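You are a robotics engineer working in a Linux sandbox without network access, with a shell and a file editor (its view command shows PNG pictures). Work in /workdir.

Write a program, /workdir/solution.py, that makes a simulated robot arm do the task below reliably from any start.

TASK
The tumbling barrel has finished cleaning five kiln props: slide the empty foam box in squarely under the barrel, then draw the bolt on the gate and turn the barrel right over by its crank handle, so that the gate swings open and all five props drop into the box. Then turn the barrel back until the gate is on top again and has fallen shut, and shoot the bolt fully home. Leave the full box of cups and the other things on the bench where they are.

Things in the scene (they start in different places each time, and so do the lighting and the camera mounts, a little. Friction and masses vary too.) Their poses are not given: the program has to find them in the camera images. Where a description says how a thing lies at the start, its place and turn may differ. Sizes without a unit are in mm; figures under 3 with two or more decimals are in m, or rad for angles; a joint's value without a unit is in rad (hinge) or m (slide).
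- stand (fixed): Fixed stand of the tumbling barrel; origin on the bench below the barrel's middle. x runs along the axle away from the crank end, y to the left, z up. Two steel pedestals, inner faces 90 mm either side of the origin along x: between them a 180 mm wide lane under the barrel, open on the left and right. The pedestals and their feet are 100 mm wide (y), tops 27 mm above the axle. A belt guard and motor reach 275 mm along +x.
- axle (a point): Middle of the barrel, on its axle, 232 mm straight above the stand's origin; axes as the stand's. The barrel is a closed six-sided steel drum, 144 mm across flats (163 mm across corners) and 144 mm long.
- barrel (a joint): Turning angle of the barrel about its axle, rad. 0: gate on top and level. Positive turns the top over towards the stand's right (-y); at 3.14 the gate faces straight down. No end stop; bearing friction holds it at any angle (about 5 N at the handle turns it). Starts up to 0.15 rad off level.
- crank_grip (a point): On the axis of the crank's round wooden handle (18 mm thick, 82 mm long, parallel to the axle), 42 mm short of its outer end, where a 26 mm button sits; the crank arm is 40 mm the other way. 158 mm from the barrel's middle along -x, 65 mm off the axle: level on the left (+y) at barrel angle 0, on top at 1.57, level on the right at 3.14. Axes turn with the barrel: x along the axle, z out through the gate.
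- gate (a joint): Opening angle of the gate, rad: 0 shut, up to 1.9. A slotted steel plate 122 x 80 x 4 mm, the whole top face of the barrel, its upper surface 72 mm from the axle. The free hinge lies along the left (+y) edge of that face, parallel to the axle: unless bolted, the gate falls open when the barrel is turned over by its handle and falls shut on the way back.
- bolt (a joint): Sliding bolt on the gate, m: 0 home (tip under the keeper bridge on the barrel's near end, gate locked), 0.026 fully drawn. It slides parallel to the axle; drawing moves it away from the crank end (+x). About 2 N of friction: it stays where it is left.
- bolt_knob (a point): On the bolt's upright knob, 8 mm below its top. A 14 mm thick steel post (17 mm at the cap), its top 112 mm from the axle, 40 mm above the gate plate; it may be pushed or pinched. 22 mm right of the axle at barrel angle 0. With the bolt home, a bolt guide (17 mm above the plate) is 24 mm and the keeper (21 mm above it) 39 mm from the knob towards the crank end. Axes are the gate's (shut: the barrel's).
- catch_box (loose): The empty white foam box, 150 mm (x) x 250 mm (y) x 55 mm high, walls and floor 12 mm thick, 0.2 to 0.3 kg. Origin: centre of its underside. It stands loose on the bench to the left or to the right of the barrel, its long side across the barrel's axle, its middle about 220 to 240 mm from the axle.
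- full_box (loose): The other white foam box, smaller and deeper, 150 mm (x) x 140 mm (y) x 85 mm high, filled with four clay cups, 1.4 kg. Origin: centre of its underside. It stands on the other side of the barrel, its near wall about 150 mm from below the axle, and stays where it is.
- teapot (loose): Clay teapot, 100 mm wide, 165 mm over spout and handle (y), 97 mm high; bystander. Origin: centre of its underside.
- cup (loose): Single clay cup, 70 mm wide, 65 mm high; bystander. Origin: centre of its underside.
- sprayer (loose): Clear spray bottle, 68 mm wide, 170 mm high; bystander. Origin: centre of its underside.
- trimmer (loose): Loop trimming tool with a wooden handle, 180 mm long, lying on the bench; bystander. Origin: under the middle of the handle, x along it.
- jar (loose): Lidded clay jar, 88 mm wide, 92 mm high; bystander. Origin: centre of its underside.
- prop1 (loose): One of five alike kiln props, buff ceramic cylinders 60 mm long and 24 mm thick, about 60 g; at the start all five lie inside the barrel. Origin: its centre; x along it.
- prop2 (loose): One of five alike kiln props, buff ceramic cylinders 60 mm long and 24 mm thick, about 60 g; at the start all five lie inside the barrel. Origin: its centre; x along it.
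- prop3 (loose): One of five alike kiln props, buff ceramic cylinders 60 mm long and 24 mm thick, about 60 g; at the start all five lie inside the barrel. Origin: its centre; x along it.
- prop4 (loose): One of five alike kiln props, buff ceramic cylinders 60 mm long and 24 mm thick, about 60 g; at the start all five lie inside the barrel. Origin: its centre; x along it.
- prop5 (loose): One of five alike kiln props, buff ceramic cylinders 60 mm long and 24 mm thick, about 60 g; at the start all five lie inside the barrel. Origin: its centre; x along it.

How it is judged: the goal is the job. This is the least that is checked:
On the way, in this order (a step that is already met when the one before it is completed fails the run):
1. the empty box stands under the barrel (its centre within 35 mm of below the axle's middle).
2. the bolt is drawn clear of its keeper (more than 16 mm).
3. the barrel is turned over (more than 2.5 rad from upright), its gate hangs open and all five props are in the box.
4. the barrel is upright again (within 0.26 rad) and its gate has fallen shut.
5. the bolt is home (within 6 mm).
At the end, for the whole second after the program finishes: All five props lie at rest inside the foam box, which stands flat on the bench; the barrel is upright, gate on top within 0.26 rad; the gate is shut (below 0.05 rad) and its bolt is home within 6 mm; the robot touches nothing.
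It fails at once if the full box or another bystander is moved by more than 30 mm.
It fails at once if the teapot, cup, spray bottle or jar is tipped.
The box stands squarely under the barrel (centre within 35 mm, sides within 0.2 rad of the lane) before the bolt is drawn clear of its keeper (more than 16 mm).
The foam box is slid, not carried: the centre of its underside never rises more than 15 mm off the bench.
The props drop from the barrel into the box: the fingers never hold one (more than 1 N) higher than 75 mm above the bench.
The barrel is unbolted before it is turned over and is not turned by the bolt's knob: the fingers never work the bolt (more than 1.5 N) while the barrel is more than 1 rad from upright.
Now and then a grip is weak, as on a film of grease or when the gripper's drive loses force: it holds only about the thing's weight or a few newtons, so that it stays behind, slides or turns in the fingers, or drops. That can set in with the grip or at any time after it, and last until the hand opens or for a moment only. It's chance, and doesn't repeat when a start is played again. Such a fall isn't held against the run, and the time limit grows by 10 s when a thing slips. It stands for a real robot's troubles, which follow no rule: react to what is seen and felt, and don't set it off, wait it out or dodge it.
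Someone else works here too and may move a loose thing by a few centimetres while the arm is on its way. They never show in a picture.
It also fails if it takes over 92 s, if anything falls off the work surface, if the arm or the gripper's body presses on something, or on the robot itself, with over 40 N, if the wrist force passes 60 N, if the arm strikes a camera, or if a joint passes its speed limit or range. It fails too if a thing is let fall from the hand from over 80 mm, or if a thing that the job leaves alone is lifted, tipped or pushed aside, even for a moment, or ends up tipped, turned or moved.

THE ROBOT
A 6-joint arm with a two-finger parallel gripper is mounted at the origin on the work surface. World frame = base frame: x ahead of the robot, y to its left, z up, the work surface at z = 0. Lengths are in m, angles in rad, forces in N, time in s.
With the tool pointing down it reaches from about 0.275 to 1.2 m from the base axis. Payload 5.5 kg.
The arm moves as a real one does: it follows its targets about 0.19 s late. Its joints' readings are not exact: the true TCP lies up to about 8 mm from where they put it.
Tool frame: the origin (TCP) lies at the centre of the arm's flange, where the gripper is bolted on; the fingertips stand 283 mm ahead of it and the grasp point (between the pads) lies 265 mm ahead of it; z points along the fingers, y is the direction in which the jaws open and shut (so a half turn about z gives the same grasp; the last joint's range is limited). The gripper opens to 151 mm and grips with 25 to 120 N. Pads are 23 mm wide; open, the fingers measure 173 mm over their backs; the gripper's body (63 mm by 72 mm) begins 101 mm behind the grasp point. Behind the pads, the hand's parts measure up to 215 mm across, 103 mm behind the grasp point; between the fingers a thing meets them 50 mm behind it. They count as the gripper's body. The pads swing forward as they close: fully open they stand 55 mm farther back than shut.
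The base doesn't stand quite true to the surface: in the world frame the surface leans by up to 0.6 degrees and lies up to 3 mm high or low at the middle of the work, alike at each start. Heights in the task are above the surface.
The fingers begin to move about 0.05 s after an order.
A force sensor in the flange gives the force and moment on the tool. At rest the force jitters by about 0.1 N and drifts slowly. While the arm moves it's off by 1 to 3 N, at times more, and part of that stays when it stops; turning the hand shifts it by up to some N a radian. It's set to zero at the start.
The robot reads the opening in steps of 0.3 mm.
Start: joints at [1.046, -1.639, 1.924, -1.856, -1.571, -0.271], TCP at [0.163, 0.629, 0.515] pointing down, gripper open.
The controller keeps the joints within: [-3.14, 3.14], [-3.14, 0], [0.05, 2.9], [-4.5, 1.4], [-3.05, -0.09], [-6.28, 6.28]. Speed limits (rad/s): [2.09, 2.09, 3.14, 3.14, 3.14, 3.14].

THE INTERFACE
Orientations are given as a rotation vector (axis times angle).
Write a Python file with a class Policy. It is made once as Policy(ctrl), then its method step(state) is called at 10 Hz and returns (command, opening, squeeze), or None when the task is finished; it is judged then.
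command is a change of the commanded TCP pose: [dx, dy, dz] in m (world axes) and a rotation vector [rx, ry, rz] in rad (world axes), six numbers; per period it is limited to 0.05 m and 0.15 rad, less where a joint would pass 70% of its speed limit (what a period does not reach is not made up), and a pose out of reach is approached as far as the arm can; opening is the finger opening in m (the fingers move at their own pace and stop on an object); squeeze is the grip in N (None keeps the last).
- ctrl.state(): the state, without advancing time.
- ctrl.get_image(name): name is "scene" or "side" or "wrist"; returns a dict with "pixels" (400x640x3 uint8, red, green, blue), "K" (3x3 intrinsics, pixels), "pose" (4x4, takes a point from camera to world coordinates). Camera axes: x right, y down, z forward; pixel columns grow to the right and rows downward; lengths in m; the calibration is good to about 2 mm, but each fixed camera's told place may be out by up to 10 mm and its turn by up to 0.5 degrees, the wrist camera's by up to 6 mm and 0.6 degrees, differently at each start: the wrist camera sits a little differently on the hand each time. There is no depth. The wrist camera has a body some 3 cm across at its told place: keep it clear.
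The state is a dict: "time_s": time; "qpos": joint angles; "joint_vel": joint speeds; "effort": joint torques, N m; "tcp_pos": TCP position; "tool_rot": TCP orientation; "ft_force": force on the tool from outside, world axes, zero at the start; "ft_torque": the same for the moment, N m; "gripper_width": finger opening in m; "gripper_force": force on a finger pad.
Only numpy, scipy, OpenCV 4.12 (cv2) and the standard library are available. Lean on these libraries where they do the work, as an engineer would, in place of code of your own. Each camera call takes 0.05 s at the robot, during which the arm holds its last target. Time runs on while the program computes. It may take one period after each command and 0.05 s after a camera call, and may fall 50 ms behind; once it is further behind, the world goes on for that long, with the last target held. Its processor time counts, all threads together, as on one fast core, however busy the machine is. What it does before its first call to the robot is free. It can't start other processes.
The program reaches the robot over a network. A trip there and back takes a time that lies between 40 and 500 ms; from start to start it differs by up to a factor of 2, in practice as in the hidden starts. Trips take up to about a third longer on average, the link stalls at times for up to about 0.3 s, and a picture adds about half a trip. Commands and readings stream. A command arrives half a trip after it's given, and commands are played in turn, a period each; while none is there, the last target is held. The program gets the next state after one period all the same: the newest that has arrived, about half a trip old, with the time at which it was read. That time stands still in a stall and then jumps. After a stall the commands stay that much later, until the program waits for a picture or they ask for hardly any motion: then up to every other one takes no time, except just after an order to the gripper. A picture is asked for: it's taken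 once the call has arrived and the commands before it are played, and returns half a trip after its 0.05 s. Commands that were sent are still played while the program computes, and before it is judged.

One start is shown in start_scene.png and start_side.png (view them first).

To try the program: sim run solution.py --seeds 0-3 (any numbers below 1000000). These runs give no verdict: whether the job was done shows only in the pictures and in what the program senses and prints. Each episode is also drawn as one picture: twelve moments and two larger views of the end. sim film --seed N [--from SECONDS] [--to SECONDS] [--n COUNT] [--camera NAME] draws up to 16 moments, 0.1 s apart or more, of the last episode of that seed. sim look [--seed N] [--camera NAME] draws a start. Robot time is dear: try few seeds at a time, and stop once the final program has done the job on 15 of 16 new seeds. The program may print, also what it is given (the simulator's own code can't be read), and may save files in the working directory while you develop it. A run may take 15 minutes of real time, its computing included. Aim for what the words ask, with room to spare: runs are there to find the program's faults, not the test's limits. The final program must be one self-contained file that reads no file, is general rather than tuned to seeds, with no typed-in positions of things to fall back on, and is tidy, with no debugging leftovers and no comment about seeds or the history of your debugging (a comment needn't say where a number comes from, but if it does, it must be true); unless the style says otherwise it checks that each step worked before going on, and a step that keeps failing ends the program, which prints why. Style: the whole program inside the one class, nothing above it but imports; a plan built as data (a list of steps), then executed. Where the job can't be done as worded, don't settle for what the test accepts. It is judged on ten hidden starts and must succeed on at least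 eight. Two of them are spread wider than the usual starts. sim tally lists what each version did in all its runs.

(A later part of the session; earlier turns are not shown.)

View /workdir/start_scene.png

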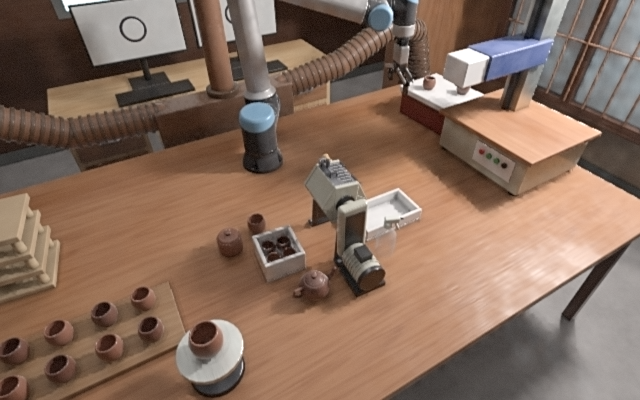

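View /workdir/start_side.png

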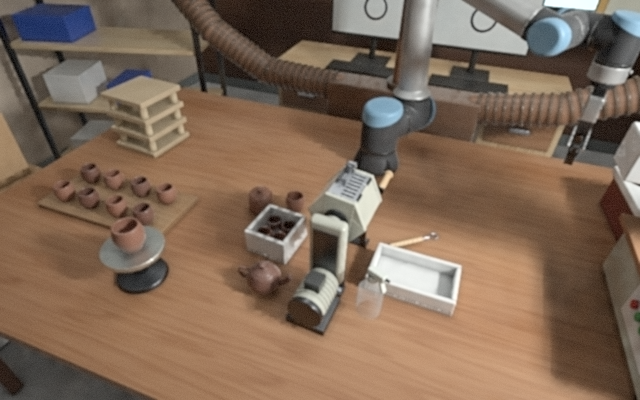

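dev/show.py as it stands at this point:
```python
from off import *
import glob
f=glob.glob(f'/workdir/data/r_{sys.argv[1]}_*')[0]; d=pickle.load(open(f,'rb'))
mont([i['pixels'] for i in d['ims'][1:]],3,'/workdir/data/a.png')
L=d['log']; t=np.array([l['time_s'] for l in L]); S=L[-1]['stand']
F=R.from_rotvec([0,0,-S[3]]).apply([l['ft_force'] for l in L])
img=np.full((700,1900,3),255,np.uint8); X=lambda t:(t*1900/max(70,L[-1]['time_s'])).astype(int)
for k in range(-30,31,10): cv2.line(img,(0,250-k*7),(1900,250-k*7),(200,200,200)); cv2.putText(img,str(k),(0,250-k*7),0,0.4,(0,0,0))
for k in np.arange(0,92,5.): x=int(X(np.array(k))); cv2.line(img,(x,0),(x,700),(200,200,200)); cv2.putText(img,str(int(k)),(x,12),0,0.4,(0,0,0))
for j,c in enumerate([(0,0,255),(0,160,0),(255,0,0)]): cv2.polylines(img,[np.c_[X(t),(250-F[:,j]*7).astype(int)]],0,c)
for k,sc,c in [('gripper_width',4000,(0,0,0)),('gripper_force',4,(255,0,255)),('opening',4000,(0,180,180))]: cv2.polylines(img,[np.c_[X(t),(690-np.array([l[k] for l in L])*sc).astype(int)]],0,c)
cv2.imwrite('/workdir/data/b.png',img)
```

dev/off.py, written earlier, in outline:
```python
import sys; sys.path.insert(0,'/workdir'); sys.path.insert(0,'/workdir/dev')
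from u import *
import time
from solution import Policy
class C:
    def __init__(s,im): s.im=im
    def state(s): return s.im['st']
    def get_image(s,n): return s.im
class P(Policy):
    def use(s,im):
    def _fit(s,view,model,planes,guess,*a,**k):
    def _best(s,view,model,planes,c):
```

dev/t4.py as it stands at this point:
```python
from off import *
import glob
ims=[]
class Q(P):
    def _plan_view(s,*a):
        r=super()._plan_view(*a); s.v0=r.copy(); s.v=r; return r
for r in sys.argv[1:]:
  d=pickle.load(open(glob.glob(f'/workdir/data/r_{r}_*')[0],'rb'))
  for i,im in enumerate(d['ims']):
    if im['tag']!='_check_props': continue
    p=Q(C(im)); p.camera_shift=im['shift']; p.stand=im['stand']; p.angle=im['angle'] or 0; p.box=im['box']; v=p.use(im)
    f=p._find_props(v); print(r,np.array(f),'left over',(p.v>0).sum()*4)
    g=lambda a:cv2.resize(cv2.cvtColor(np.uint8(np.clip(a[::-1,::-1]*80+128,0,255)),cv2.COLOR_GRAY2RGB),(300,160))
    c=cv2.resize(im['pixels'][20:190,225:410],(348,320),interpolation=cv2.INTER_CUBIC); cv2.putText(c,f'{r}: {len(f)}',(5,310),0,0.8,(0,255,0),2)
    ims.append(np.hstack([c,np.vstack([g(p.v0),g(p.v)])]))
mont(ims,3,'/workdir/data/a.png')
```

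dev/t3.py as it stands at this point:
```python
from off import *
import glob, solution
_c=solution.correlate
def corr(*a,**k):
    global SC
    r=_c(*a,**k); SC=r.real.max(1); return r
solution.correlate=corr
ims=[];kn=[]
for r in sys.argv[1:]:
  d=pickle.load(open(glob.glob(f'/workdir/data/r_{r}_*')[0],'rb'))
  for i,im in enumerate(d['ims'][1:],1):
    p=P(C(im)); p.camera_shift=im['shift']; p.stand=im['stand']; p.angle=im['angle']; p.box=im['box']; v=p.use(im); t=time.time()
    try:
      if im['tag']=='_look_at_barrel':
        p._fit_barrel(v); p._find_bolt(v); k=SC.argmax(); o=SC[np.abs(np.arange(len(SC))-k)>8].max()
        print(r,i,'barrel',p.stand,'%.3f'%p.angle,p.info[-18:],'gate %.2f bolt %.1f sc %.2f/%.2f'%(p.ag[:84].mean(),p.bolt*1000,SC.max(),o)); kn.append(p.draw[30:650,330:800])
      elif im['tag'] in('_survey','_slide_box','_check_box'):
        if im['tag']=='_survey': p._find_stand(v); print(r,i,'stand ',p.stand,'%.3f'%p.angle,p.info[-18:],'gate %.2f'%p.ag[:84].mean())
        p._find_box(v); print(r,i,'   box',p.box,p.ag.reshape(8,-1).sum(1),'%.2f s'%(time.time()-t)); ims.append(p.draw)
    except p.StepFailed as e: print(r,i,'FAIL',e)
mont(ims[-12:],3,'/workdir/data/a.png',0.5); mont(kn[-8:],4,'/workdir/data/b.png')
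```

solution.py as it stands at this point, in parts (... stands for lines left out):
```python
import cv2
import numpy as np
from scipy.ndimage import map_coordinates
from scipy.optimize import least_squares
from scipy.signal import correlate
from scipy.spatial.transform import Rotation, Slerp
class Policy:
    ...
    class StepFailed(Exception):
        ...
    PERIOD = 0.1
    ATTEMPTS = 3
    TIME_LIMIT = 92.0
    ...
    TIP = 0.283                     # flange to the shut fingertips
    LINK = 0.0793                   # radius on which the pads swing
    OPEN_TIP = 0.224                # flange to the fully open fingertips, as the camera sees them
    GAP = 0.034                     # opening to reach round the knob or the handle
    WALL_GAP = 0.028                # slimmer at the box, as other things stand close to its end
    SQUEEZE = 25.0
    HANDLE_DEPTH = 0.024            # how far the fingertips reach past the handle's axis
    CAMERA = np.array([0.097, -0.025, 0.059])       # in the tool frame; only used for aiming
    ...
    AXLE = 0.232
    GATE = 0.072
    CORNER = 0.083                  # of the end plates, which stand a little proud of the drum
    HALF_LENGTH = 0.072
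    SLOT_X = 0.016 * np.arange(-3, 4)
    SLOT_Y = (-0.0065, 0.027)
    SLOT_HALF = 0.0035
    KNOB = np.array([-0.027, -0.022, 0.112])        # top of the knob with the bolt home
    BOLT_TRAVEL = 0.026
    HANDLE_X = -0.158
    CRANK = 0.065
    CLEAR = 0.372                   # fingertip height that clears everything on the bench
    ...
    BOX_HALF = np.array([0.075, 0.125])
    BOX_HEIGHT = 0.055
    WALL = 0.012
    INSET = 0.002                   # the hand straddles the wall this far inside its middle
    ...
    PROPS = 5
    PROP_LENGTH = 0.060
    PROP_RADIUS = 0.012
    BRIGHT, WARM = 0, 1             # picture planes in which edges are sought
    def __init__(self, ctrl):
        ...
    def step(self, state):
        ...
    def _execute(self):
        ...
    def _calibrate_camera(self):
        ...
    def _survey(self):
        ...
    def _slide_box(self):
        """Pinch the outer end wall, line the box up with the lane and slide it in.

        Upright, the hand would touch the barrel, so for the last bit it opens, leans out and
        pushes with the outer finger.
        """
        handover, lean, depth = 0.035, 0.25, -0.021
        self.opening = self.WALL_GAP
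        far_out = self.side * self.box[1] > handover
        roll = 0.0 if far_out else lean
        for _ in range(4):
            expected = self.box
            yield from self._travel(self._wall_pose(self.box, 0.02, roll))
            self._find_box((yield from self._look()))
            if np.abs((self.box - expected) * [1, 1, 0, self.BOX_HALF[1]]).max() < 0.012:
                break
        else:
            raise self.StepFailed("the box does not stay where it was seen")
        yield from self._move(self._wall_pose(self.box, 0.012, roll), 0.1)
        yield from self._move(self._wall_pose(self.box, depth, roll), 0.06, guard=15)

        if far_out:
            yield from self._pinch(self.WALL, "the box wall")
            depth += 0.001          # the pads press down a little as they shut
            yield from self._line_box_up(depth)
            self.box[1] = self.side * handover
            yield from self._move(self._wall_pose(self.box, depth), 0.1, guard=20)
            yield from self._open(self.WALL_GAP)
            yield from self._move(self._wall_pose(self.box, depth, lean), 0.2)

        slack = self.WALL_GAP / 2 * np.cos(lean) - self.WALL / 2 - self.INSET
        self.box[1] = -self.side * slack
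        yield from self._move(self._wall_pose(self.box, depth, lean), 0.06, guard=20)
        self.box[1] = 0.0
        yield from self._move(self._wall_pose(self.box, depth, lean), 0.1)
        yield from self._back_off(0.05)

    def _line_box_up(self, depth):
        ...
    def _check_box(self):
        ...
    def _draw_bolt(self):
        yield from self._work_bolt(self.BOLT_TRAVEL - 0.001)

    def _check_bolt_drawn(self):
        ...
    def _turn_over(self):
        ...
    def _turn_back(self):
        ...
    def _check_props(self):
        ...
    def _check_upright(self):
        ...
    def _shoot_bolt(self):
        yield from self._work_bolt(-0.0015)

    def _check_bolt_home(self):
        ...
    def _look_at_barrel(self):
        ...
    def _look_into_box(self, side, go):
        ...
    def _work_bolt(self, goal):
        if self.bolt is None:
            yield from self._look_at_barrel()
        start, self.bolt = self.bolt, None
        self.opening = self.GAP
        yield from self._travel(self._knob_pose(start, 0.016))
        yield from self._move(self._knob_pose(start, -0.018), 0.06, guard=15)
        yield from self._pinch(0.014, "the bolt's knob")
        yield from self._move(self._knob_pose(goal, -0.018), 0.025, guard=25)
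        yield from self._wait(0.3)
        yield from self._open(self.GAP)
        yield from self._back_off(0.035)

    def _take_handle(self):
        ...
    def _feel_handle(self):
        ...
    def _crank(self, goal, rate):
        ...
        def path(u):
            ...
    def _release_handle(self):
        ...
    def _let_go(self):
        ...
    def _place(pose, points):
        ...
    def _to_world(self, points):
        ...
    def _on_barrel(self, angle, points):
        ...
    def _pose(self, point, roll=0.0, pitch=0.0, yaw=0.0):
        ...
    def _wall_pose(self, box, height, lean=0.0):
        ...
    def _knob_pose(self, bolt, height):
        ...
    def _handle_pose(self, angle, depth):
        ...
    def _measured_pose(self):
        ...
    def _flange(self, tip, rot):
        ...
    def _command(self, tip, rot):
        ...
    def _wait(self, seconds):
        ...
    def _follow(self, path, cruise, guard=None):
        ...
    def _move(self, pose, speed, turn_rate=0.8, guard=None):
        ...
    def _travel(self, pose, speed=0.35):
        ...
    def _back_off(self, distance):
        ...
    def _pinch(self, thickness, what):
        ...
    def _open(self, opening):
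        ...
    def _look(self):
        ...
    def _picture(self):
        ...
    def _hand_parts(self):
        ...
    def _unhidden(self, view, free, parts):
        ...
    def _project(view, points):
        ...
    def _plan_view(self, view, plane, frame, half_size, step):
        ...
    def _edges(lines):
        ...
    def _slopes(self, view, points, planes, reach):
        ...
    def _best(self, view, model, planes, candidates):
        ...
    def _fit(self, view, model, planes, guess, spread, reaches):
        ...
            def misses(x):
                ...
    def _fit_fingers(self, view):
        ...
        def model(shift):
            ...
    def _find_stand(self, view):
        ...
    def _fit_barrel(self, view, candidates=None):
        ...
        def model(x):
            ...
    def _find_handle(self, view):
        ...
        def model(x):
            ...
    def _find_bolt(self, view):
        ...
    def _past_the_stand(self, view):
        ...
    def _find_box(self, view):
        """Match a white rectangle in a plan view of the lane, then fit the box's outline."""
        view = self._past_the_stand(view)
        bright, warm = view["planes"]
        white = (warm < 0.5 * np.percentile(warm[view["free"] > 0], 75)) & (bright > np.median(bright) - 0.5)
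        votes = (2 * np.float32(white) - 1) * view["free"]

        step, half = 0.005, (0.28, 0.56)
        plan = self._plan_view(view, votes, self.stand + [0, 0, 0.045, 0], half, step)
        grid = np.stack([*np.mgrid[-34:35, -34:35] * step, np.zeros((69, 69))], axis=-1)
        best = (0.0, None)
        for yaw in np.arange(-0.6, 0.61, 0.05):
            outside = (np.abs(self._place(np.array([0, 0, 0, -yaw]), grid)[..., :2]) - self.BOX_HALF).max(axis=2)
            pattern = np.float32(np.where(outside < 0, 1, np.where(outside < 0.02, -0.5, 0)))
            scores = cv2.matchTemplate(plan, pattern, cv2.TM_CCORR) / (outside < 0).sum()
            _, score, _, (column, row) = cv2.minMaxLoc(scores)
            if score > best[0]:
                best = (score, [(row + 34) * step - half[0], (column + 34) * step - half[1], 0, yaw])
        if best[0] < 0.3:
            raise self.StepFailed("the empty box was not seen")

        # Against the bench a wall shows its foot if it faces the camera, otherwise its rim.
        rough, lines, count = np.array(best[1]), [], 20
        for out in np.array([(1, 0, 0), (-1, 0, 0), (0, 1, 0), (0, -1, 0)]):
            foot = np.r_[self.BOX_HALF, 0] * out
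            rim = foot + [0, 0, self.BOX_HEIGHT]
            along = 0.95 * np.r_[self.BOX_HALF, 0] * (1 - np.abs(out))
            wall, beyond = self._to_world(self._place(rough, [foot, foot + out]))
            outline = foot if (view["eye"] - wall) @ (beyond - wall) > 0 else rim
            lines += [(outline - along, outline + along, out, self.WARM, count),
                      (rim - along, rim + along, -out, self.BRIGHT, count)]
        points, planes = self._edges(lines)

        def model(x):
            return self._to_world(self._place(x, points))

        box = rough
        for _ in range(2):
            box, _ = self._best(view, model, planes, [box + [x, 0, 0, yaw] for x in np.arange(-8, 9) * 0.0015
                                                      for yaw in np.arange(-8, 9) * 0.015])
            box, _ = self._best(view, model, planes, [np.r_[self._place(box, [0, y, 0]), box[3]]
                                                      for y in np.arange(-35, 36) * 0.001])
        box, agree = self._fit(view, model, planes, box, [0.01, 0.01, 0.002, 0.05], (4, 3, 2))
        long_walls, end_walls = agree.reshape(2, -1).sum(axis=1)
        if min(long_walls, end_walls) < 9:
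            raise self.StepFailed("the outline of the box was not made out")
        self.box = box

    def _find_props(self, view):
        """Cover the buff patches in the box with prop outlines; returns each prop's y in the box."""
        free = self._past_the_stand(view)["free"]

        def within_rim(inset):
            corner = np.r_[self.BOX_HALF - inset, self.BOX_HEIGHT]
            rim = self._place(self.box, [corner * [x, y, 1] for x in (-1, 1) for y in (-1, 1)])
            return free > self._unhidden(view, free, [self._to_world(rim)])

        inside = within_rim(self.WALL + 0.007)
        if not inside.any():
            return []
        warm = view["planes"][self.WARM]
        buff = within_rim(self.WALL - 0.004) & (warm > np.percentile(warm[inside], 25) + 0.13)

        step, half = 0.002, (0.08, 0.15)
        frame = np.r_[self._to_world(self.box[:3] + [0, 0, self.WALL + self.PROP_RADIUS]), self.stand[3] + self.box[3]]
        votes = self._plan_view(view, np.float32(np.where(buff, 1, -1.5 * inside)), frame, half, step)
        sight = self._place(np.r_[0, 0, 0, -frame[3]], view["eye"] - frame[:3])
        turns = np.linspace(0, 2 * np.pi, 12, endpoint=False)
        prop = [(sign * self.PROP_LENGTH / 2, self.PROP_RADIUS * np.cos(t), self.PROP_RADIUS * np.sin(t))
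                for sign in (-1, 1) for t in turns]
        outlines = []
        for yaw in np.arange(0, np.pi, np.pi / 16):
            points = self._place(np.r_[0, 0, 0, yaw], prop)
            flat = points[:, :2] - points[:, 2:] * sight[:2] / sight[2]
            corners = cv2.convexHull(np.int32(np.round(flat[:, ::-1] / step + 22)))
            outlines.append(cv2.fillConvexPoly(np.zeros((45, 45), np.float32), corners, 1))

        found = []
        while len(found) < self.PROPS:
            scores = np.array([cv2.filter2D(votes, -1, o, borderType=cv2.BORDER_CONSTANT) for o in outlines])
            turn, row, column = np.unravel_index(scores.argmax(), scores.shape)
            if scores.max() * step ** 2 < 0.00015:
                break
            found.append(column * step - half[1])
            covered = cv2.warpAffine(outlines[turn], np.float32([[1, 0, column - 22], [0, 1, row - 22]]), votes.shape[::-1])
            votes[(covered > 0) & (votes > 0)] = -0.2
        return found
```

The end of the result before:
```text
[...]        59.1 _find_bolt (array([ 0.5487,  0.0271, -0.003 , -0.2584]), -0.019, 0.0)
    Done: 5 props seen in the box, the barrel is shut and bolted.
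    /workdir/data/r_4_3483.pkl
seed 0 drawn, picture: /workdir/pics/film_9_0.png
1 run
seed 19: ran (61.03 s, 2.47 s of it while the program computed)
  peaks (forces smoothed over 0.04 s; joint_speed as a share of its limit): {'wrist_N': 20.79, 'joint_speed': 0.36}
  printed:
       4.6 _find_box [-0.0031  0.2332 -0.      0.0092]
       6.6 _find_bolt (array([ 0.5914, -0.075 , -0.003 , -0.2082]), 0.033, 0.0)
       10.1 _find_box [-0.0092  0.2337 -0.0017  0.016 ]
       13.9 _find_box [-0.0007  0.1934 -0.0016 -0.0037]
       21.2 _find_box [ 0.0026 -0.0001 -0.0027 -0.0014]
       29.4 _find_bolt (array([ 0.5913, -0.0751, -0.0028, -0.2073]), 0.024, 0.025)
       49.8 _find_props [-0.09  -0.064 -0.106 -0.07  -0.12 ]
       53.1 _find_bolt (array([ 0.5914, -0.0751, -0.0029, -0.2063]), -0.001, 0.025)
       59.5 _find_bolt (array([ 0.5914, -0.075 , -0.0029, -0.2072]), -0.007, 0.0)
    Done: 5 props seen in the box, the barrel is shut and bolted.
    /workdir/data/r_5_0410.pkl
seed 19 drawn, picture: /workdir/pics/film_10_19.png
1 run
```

```bash
cd /workdir/dev; python3 t3.py 3 5 | grep -v barrel; python3 t4.py 3 4 5; cp ../data/a.png ../data/c.png; python3 show.py 3
```

View /workdir/data/a.png

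View /workdir/data/b.png

View /workdir/data/c.png

```text
3 1 stand  [ 0.5428 -0.0896 -0.0011 -0.4864] 0.047  agree 148/184/184 gate 1.00
3 1    box [-0.0026  0.2304  0.0003 -0.0504] [20 20 20 20 20 20 20 20] 0.29 s
3 3    box [-0.0052  0.2333  0.0002 -0.0521] [20 11  7  7  0  9  0  0] 0.16 s
3 4    box [-0.0052  0.2333  0.0002 -0.0515] [20 10  7  7  0  9  0  0] 0.15 s
3 5    box [-0.0005  0.1931  0.0003 -0.0051] [16  7  4  4 10  2  0  0] 0.15 s
3 6    box [ 0.001  -0.0004 -0.0006 -0.0035] [16 16  6  3 20 20  0  0] 0.15 s
5 1 stand  [ 0.5913 -0.0736 -0.0028 -0.2058] 0.030  agree 177/184/184 gate 1.00
5 1    box [-0.0031  0.2332 -0.      0.0091] [13 20 20 20 20 20 20 20] 0.26 s
5 3    box [-0.0092  0.2337 -0.0017  0.016 ] [16 16  9  9  0  9  0  0] 0.15 s
5 4    box [-0.0007  0.1934 -0.0016 -0.0037] [17 13  6  6 10  3  0  0] 0.16 s
5 5    box [ 0.0026 -0.0001 -0.0027 -0.0014] [17 17  7  7 20 18  0  0] 0.15 s
3 [-0.084 -0.046  0.    -0.108 -0.112] left over 1308
4 [-0.086 -0.088  0.034 -0.114 -0.09 ] left over 1336
5 [-0.09  -0.064 -0.106 -0.07  -0.12 ] left over 908
```

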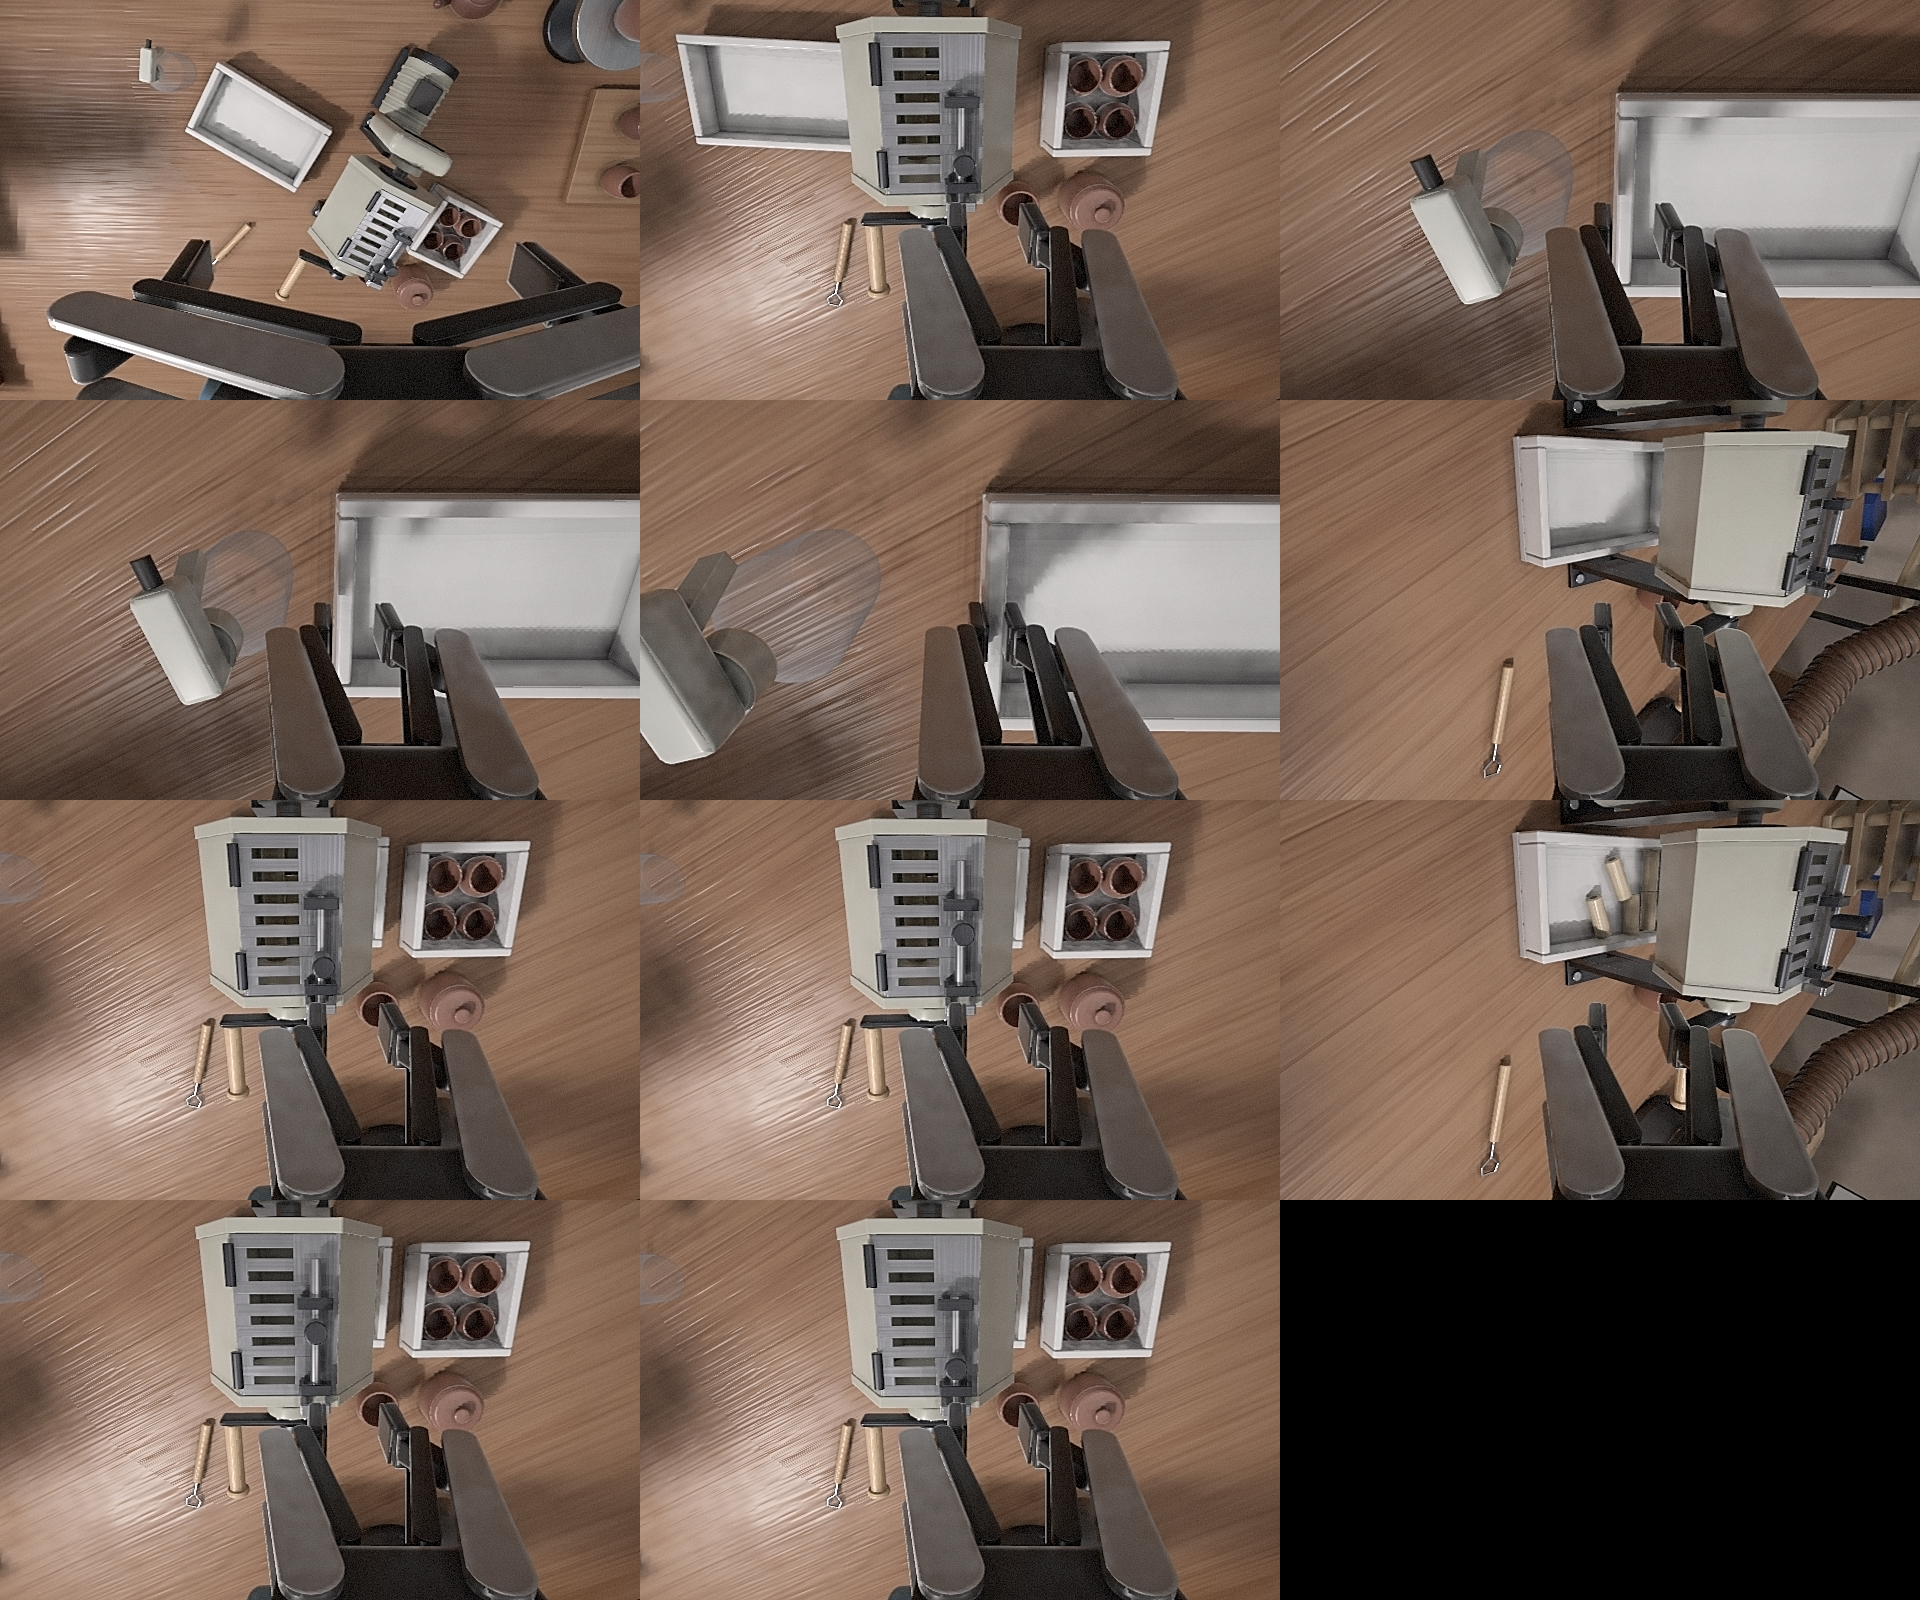

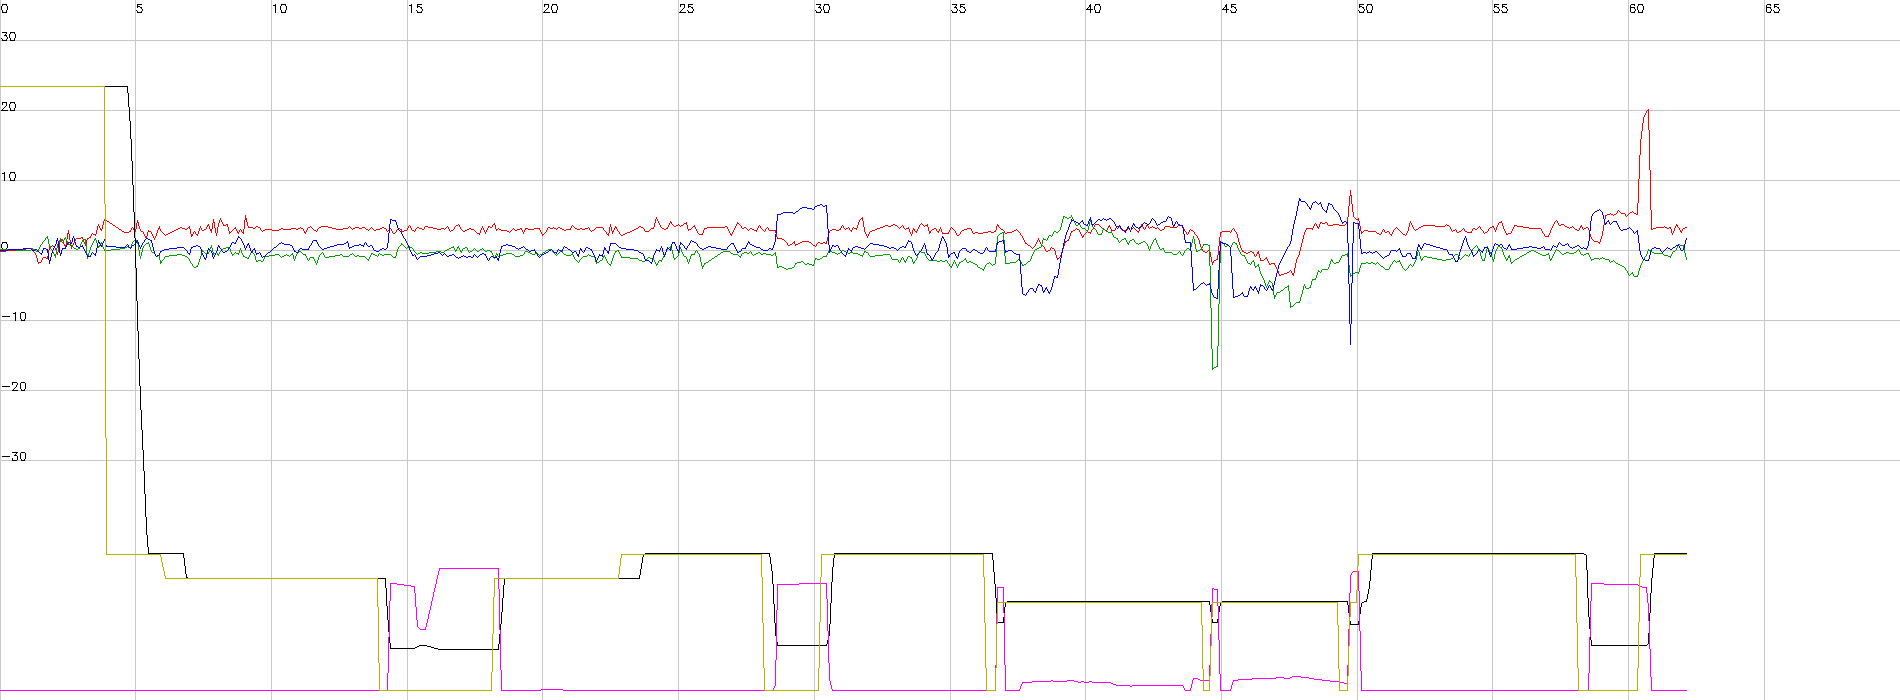

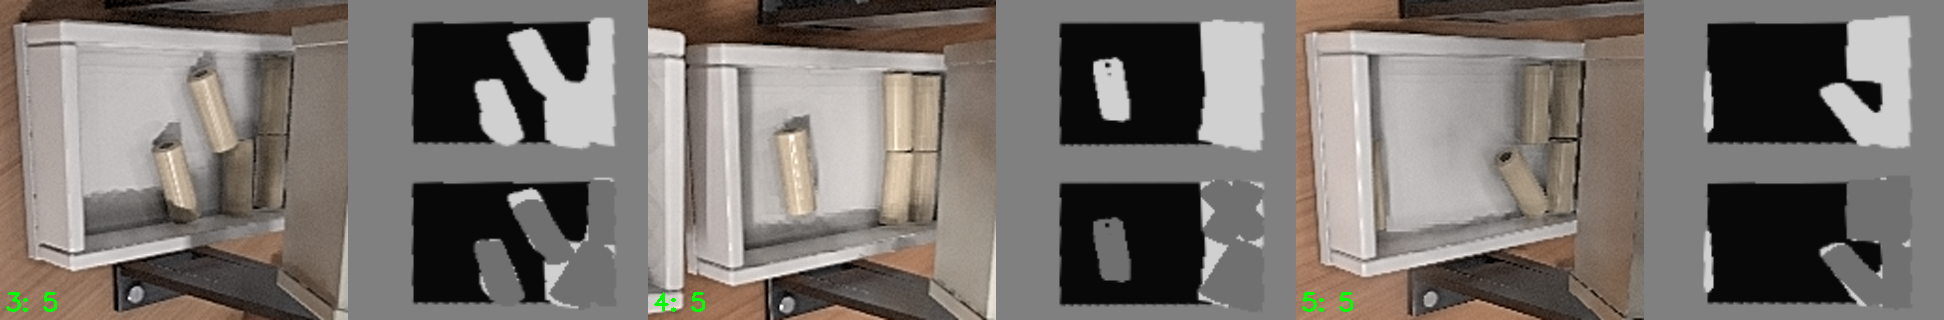

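```bash
cd /workdir; for s in $(seq 23 70); do p=$(sim look --seed $s --camera side | awk '{print $2}'); mv $p data/s$s.png; done; cd dev; python3 - <<'E'
from off import *
import glob
ims=[cv2.imread(f'../data/s{i}.png')[140:350,170:540,::-1].copy() for i in range(23,71)]
for i,m in enumerate(ims): cv2.putText(m,str(i+23),(5,20),0,0.7,(255,255,255),2)
mont(ims,6,'../data/a.png',0.9)
o=[]
for r in (3,5):
    d=pickle.load(open(glob.glob(f'/workdir/data/r_{r}_*')[0],'rb')); im=d['ims'][3]
    p=P(C(im)); p.camera_shift=im['shift']; p.stand=im['stand']; p.angle=im['angle']; v=p.use(im); p._find_box(v)
    o.append(cv2.resize(p.draw[160:460,580:780],None,fx=2,fy=2)); o.append(cv2.resize(cv2.applyColorMap(np.uint8(np.clip(v['planes'][1][80:230,290:390]*220,0,255)),cv2.COLORMAP_JET)[...,::-1],None,fx=4,fy=4))
mont(o,4,'../data/b.png')
E
```

View /workdir/data/a.png

View /workdir/data/b.png

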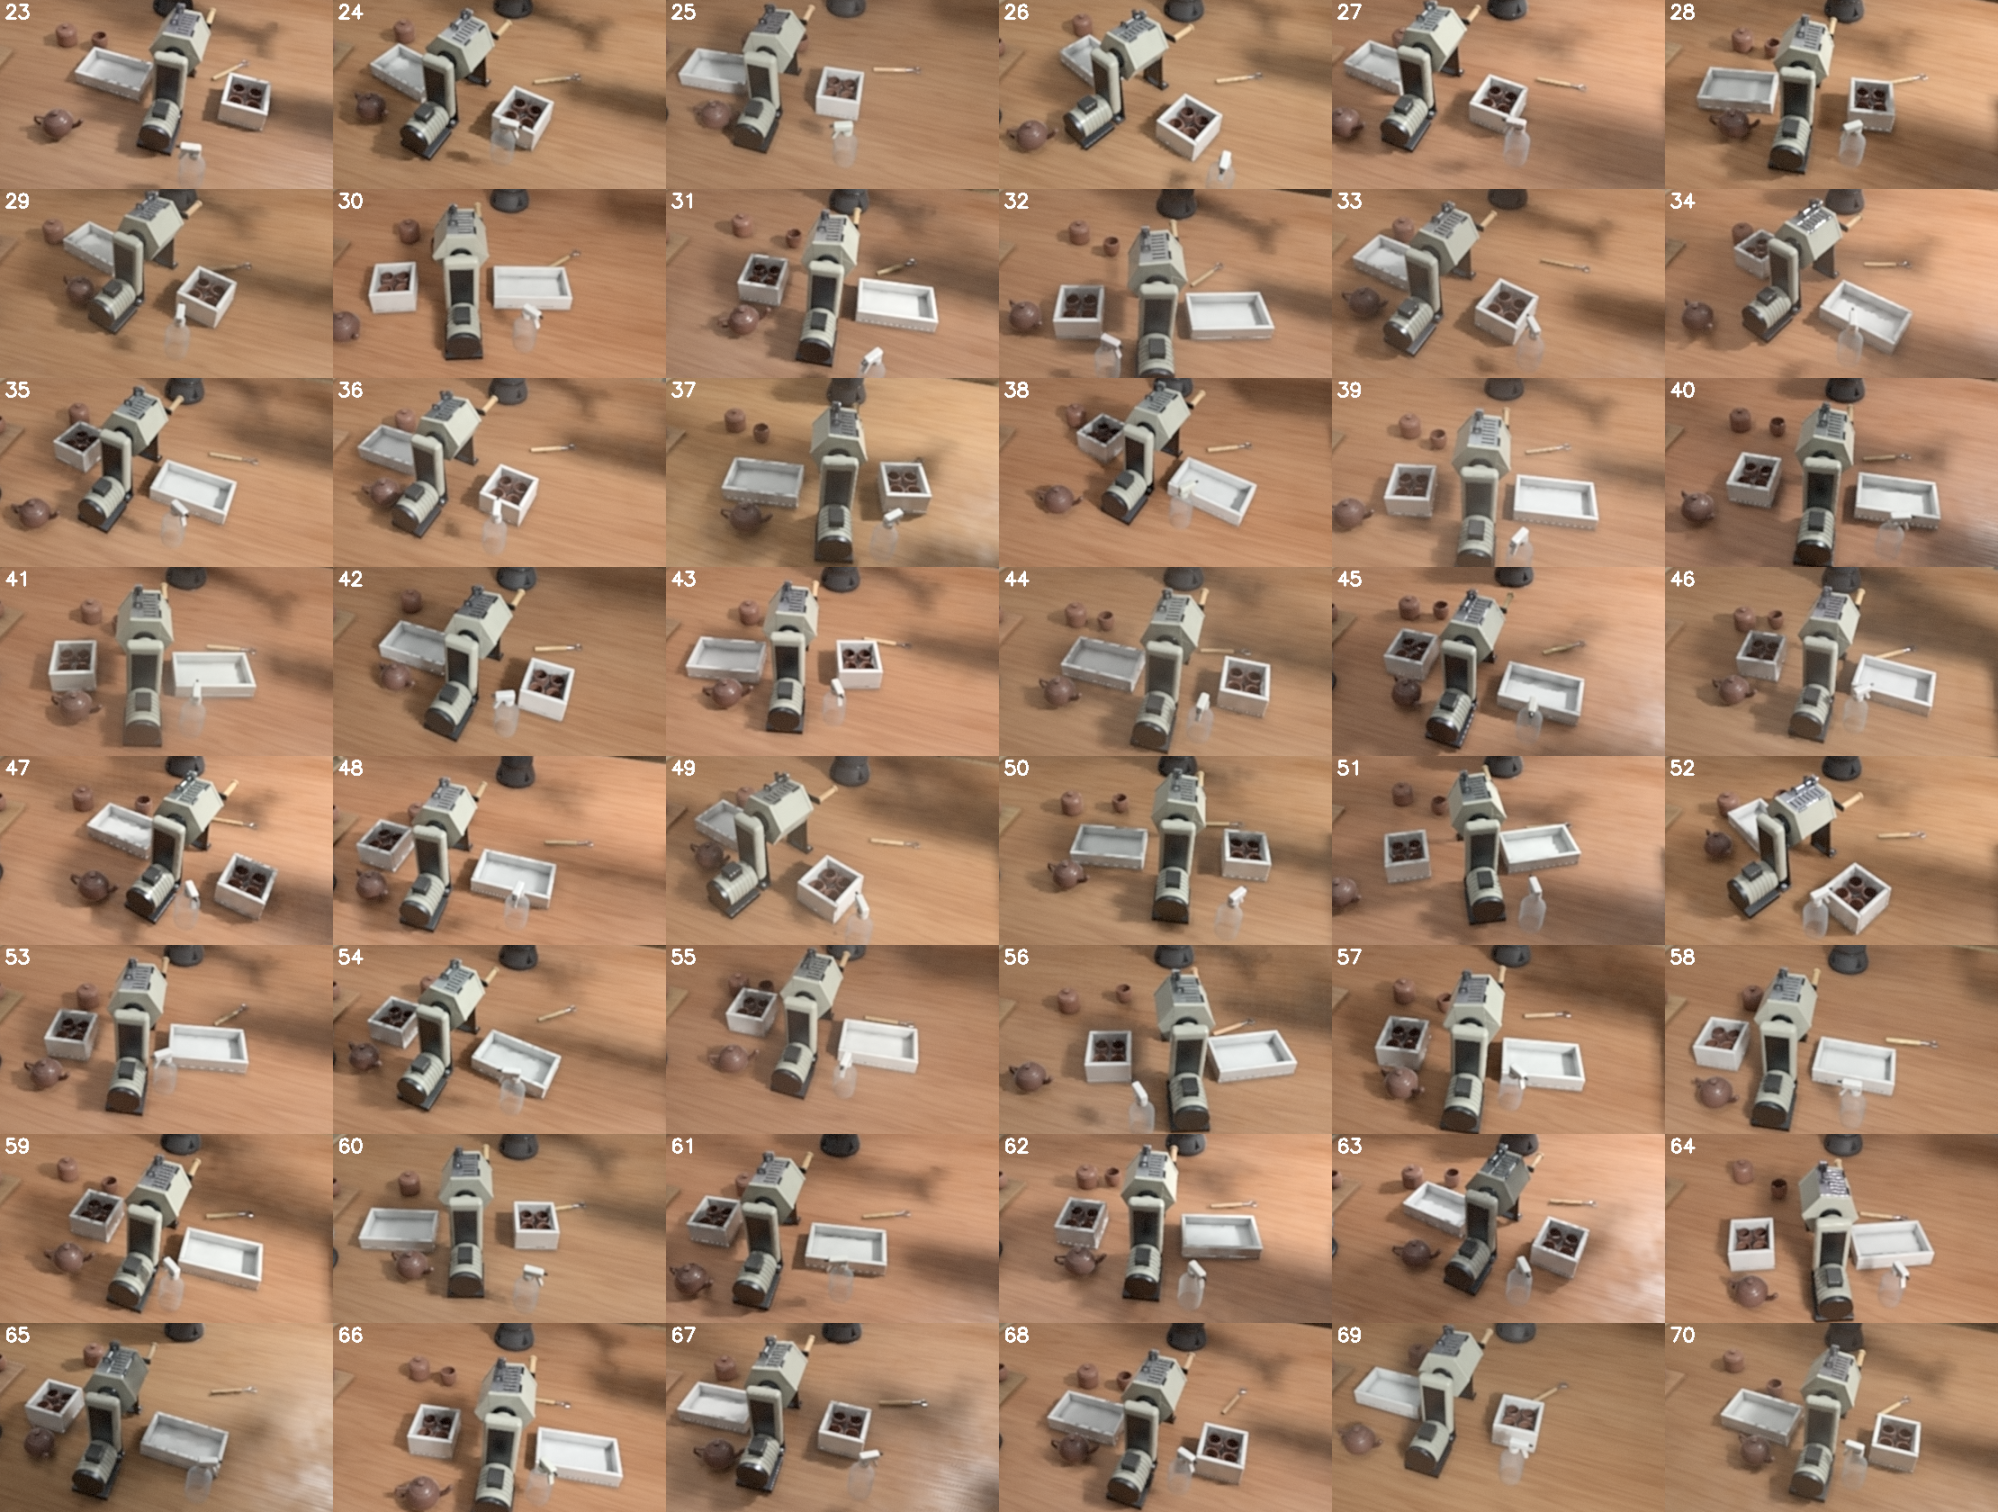

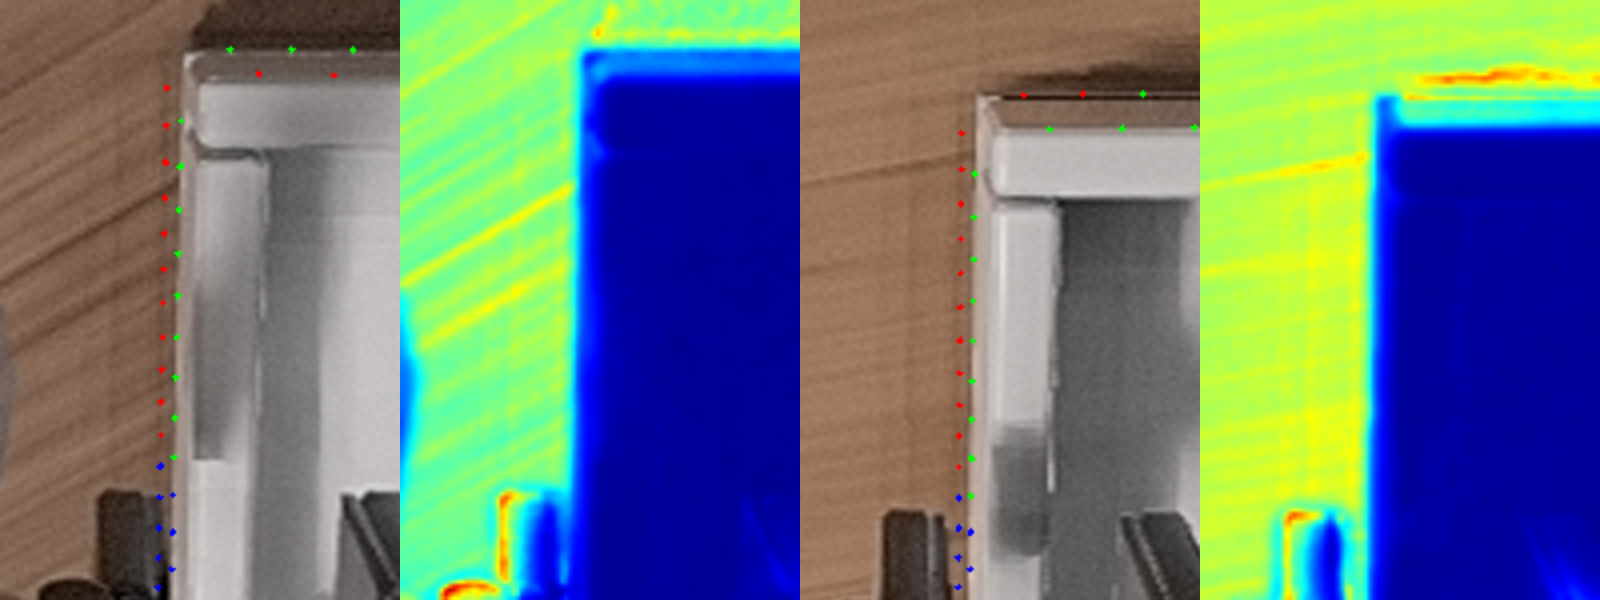

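```bash
cd /workdir; python3 - <<'E'
s=open('solution.py').read()
def between(a,b,new):
    global s
    i=s.index(a); j=s.index(b,i); s=s[:i]+new+s[j:]
def rep(a,b):
    global s
    assert s.count(a)==1,a
    s=s.replace(a,b)
between("        far_out = self.side","        yield from self._move(self._wall_pose(self.box, depth, roll)",'''        for _ in range(4):
            # Hover with the camera over the inside of the box, where the rim is its outline.
            expected, room = self.box, self.side * self.box[1] - handover
            inward = self._place(expected, [-0.035, -self.side * np.clip(room, 0, 0.032), 0])
            roll = 0.0 if room > 0 else lean
            yield from self._travel(self._wall_pose(np.r_[inward, expected[3]], 0.025, roll))
            self._find_box((yield from self._look()))
            if np.abs((self.box - expected) * [1, 1, 0, self.BOX_HALF[1]]).max() < 0.012:
                break
        else:
            raise self.StepFailed("the box does not stay where it was seen")
        yield from self._move(self._wall_pose(self.box, 0.014, roll), 0.15)
''')
rep("        if far_out:\n","        if room > 0:\n")
rep("rough, lines, count = np.array(best[1]), [], 20","rough, lines = np.array(best[1]), []")
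rep("out, self.WARM, count),","out, self.WARM, 30),")
rep("-out, self.BRIGHT, count)]","-out, self.BRIGHT, 15)]")
rep("self._work_bolt(-0.0015)","self._work_bolt(-0.001)")
rep("self.BOLT_TRAVEL - 0.001)","self.BOLT_TRAVEL - 0.0015)")
rep("0.025, guard=25)","0.025, guard=35)")
rep('''        warm = view["planes"][self.WARM]
        buff = within_rim(self.WALL - 0.004) & (warm > np.percentile(warm[inside], 25) + 0.13)
''','''        bright, warm = view["planes"]
        seams = cv2.morphologyEx(bright, cv2.MORPH_BLACKHAT, np.ones((7, 7), np.uint8)) > 0.14
        buff = within_rim(self.WALL - 0.004) & (warm > np.percentile(warm[inside], 25) + 0.15) & ~seams
''')
between("        found = []\n","        return found",'''        found = []
        for _ in range(2 * self.PROPS):
            scores = np.array([cv2.filter2D(votes, -1, o, borderType=cv2.BORDER_CONSTANT) for o in outlines])
            turn, row, column = np.unravel_index(scores.argmax(), scores.shape)
            if scores.max() * step ** 2 < 0.00012:
                break
            found.append(column * step - half[1])
            covered = cv2.warpAffine(outlines[turn], np.float32([[1, 0, column - 22], [0, 1, row - 22]]), votes.shape[::-1])
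            votes[(cv2.dilate(covered, np.ones((3, 3))) > 0) & (votes > 0)] = -0.25
''')
open('solution.py','w').write(s)
E
cd dev; sed -i 's/p.ag.reshape(8,-1).sum(1)/np.add.reduceat(p.ag*1,[0,30,45,75,90,120,135,165])/' t3.py; python3 t3.py 3 4 5 | grep box; python3 t4.py 0 2 3 4 5
```

View /workdir/data/a.png

```text
3 1    box [-0.0024  0.2304  0.0012 -0.0506] [30 15 30 15 30 15 30 15] 0.33 s
3 3    box [-0.0051  0.2307  0.0006 -0.0528] [29  4 10  6 17  4  0  0] 0.19 s
3 4    box [-0.0051  0.2307  0.0004 -0.0533] [29  5 10  6 17  3  0  0] 0.18 s
3 5    box [-0.0004  0.1932  0.0005 -0.0054] [24  6  8  3 14  2  0  0] 0.18 s
3 6    box [ 0.0011 -0.0005 -0.0002 -0.0035] [24 12  9  3 30 15  0  0] 0.18 s
4 1    box [ 0.002  -0.2179 -0.0006  0.0577] [30 15 27 13  0  0 30 15] 0.30 s
4 3    box [ 0.003  -0.2197  0.0013  0.0485] [30 14 20 10 14  6 24 12] 0.18 s
4 4    box [-0.0005 -0.1927  0.0008  0.0062] [30 12 18  9  0  0 10  5] 0.18 s
4 5    box [0.0013 0.0012 0.0037 0.0049] [24 12  9  4  0  0 30  7] 0.18 s
5 1    box [-0.003   0.233   0.0007  0.0087] [22 15 30 15 30 15 30 15] 0.31 s
5 3    box [-0.0088  0.2315 -0.0014  0.0116] [27 11 13  7 17  1  0  0] 0.18 s
5 4    box [-0.0006  0.1935 -0.0016 -0.0054] [25 10  9  5 15  3  0  0] 0.17 s
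5 5    box [ 0.0026 -0.0001 -0.0021 -0.0016] [25 12 10  5 30 14  0  0] 0.17 s
0 [-0.102 -0.046 -0.106 -0.052  0.1  ] left over 12
2 [-0.07  -0.056 -0.104  0.024 -0.112] left over 20
3 [-0.072 -0.11  -0.002 -0.042 -0.122] left over 336
4 [-0.074 -0.076 -0.114 -0.118  0.036] left over 68
5 [-0.074 -0.092 -0.118 -0.132 -0.064  0.104] left over 100
```

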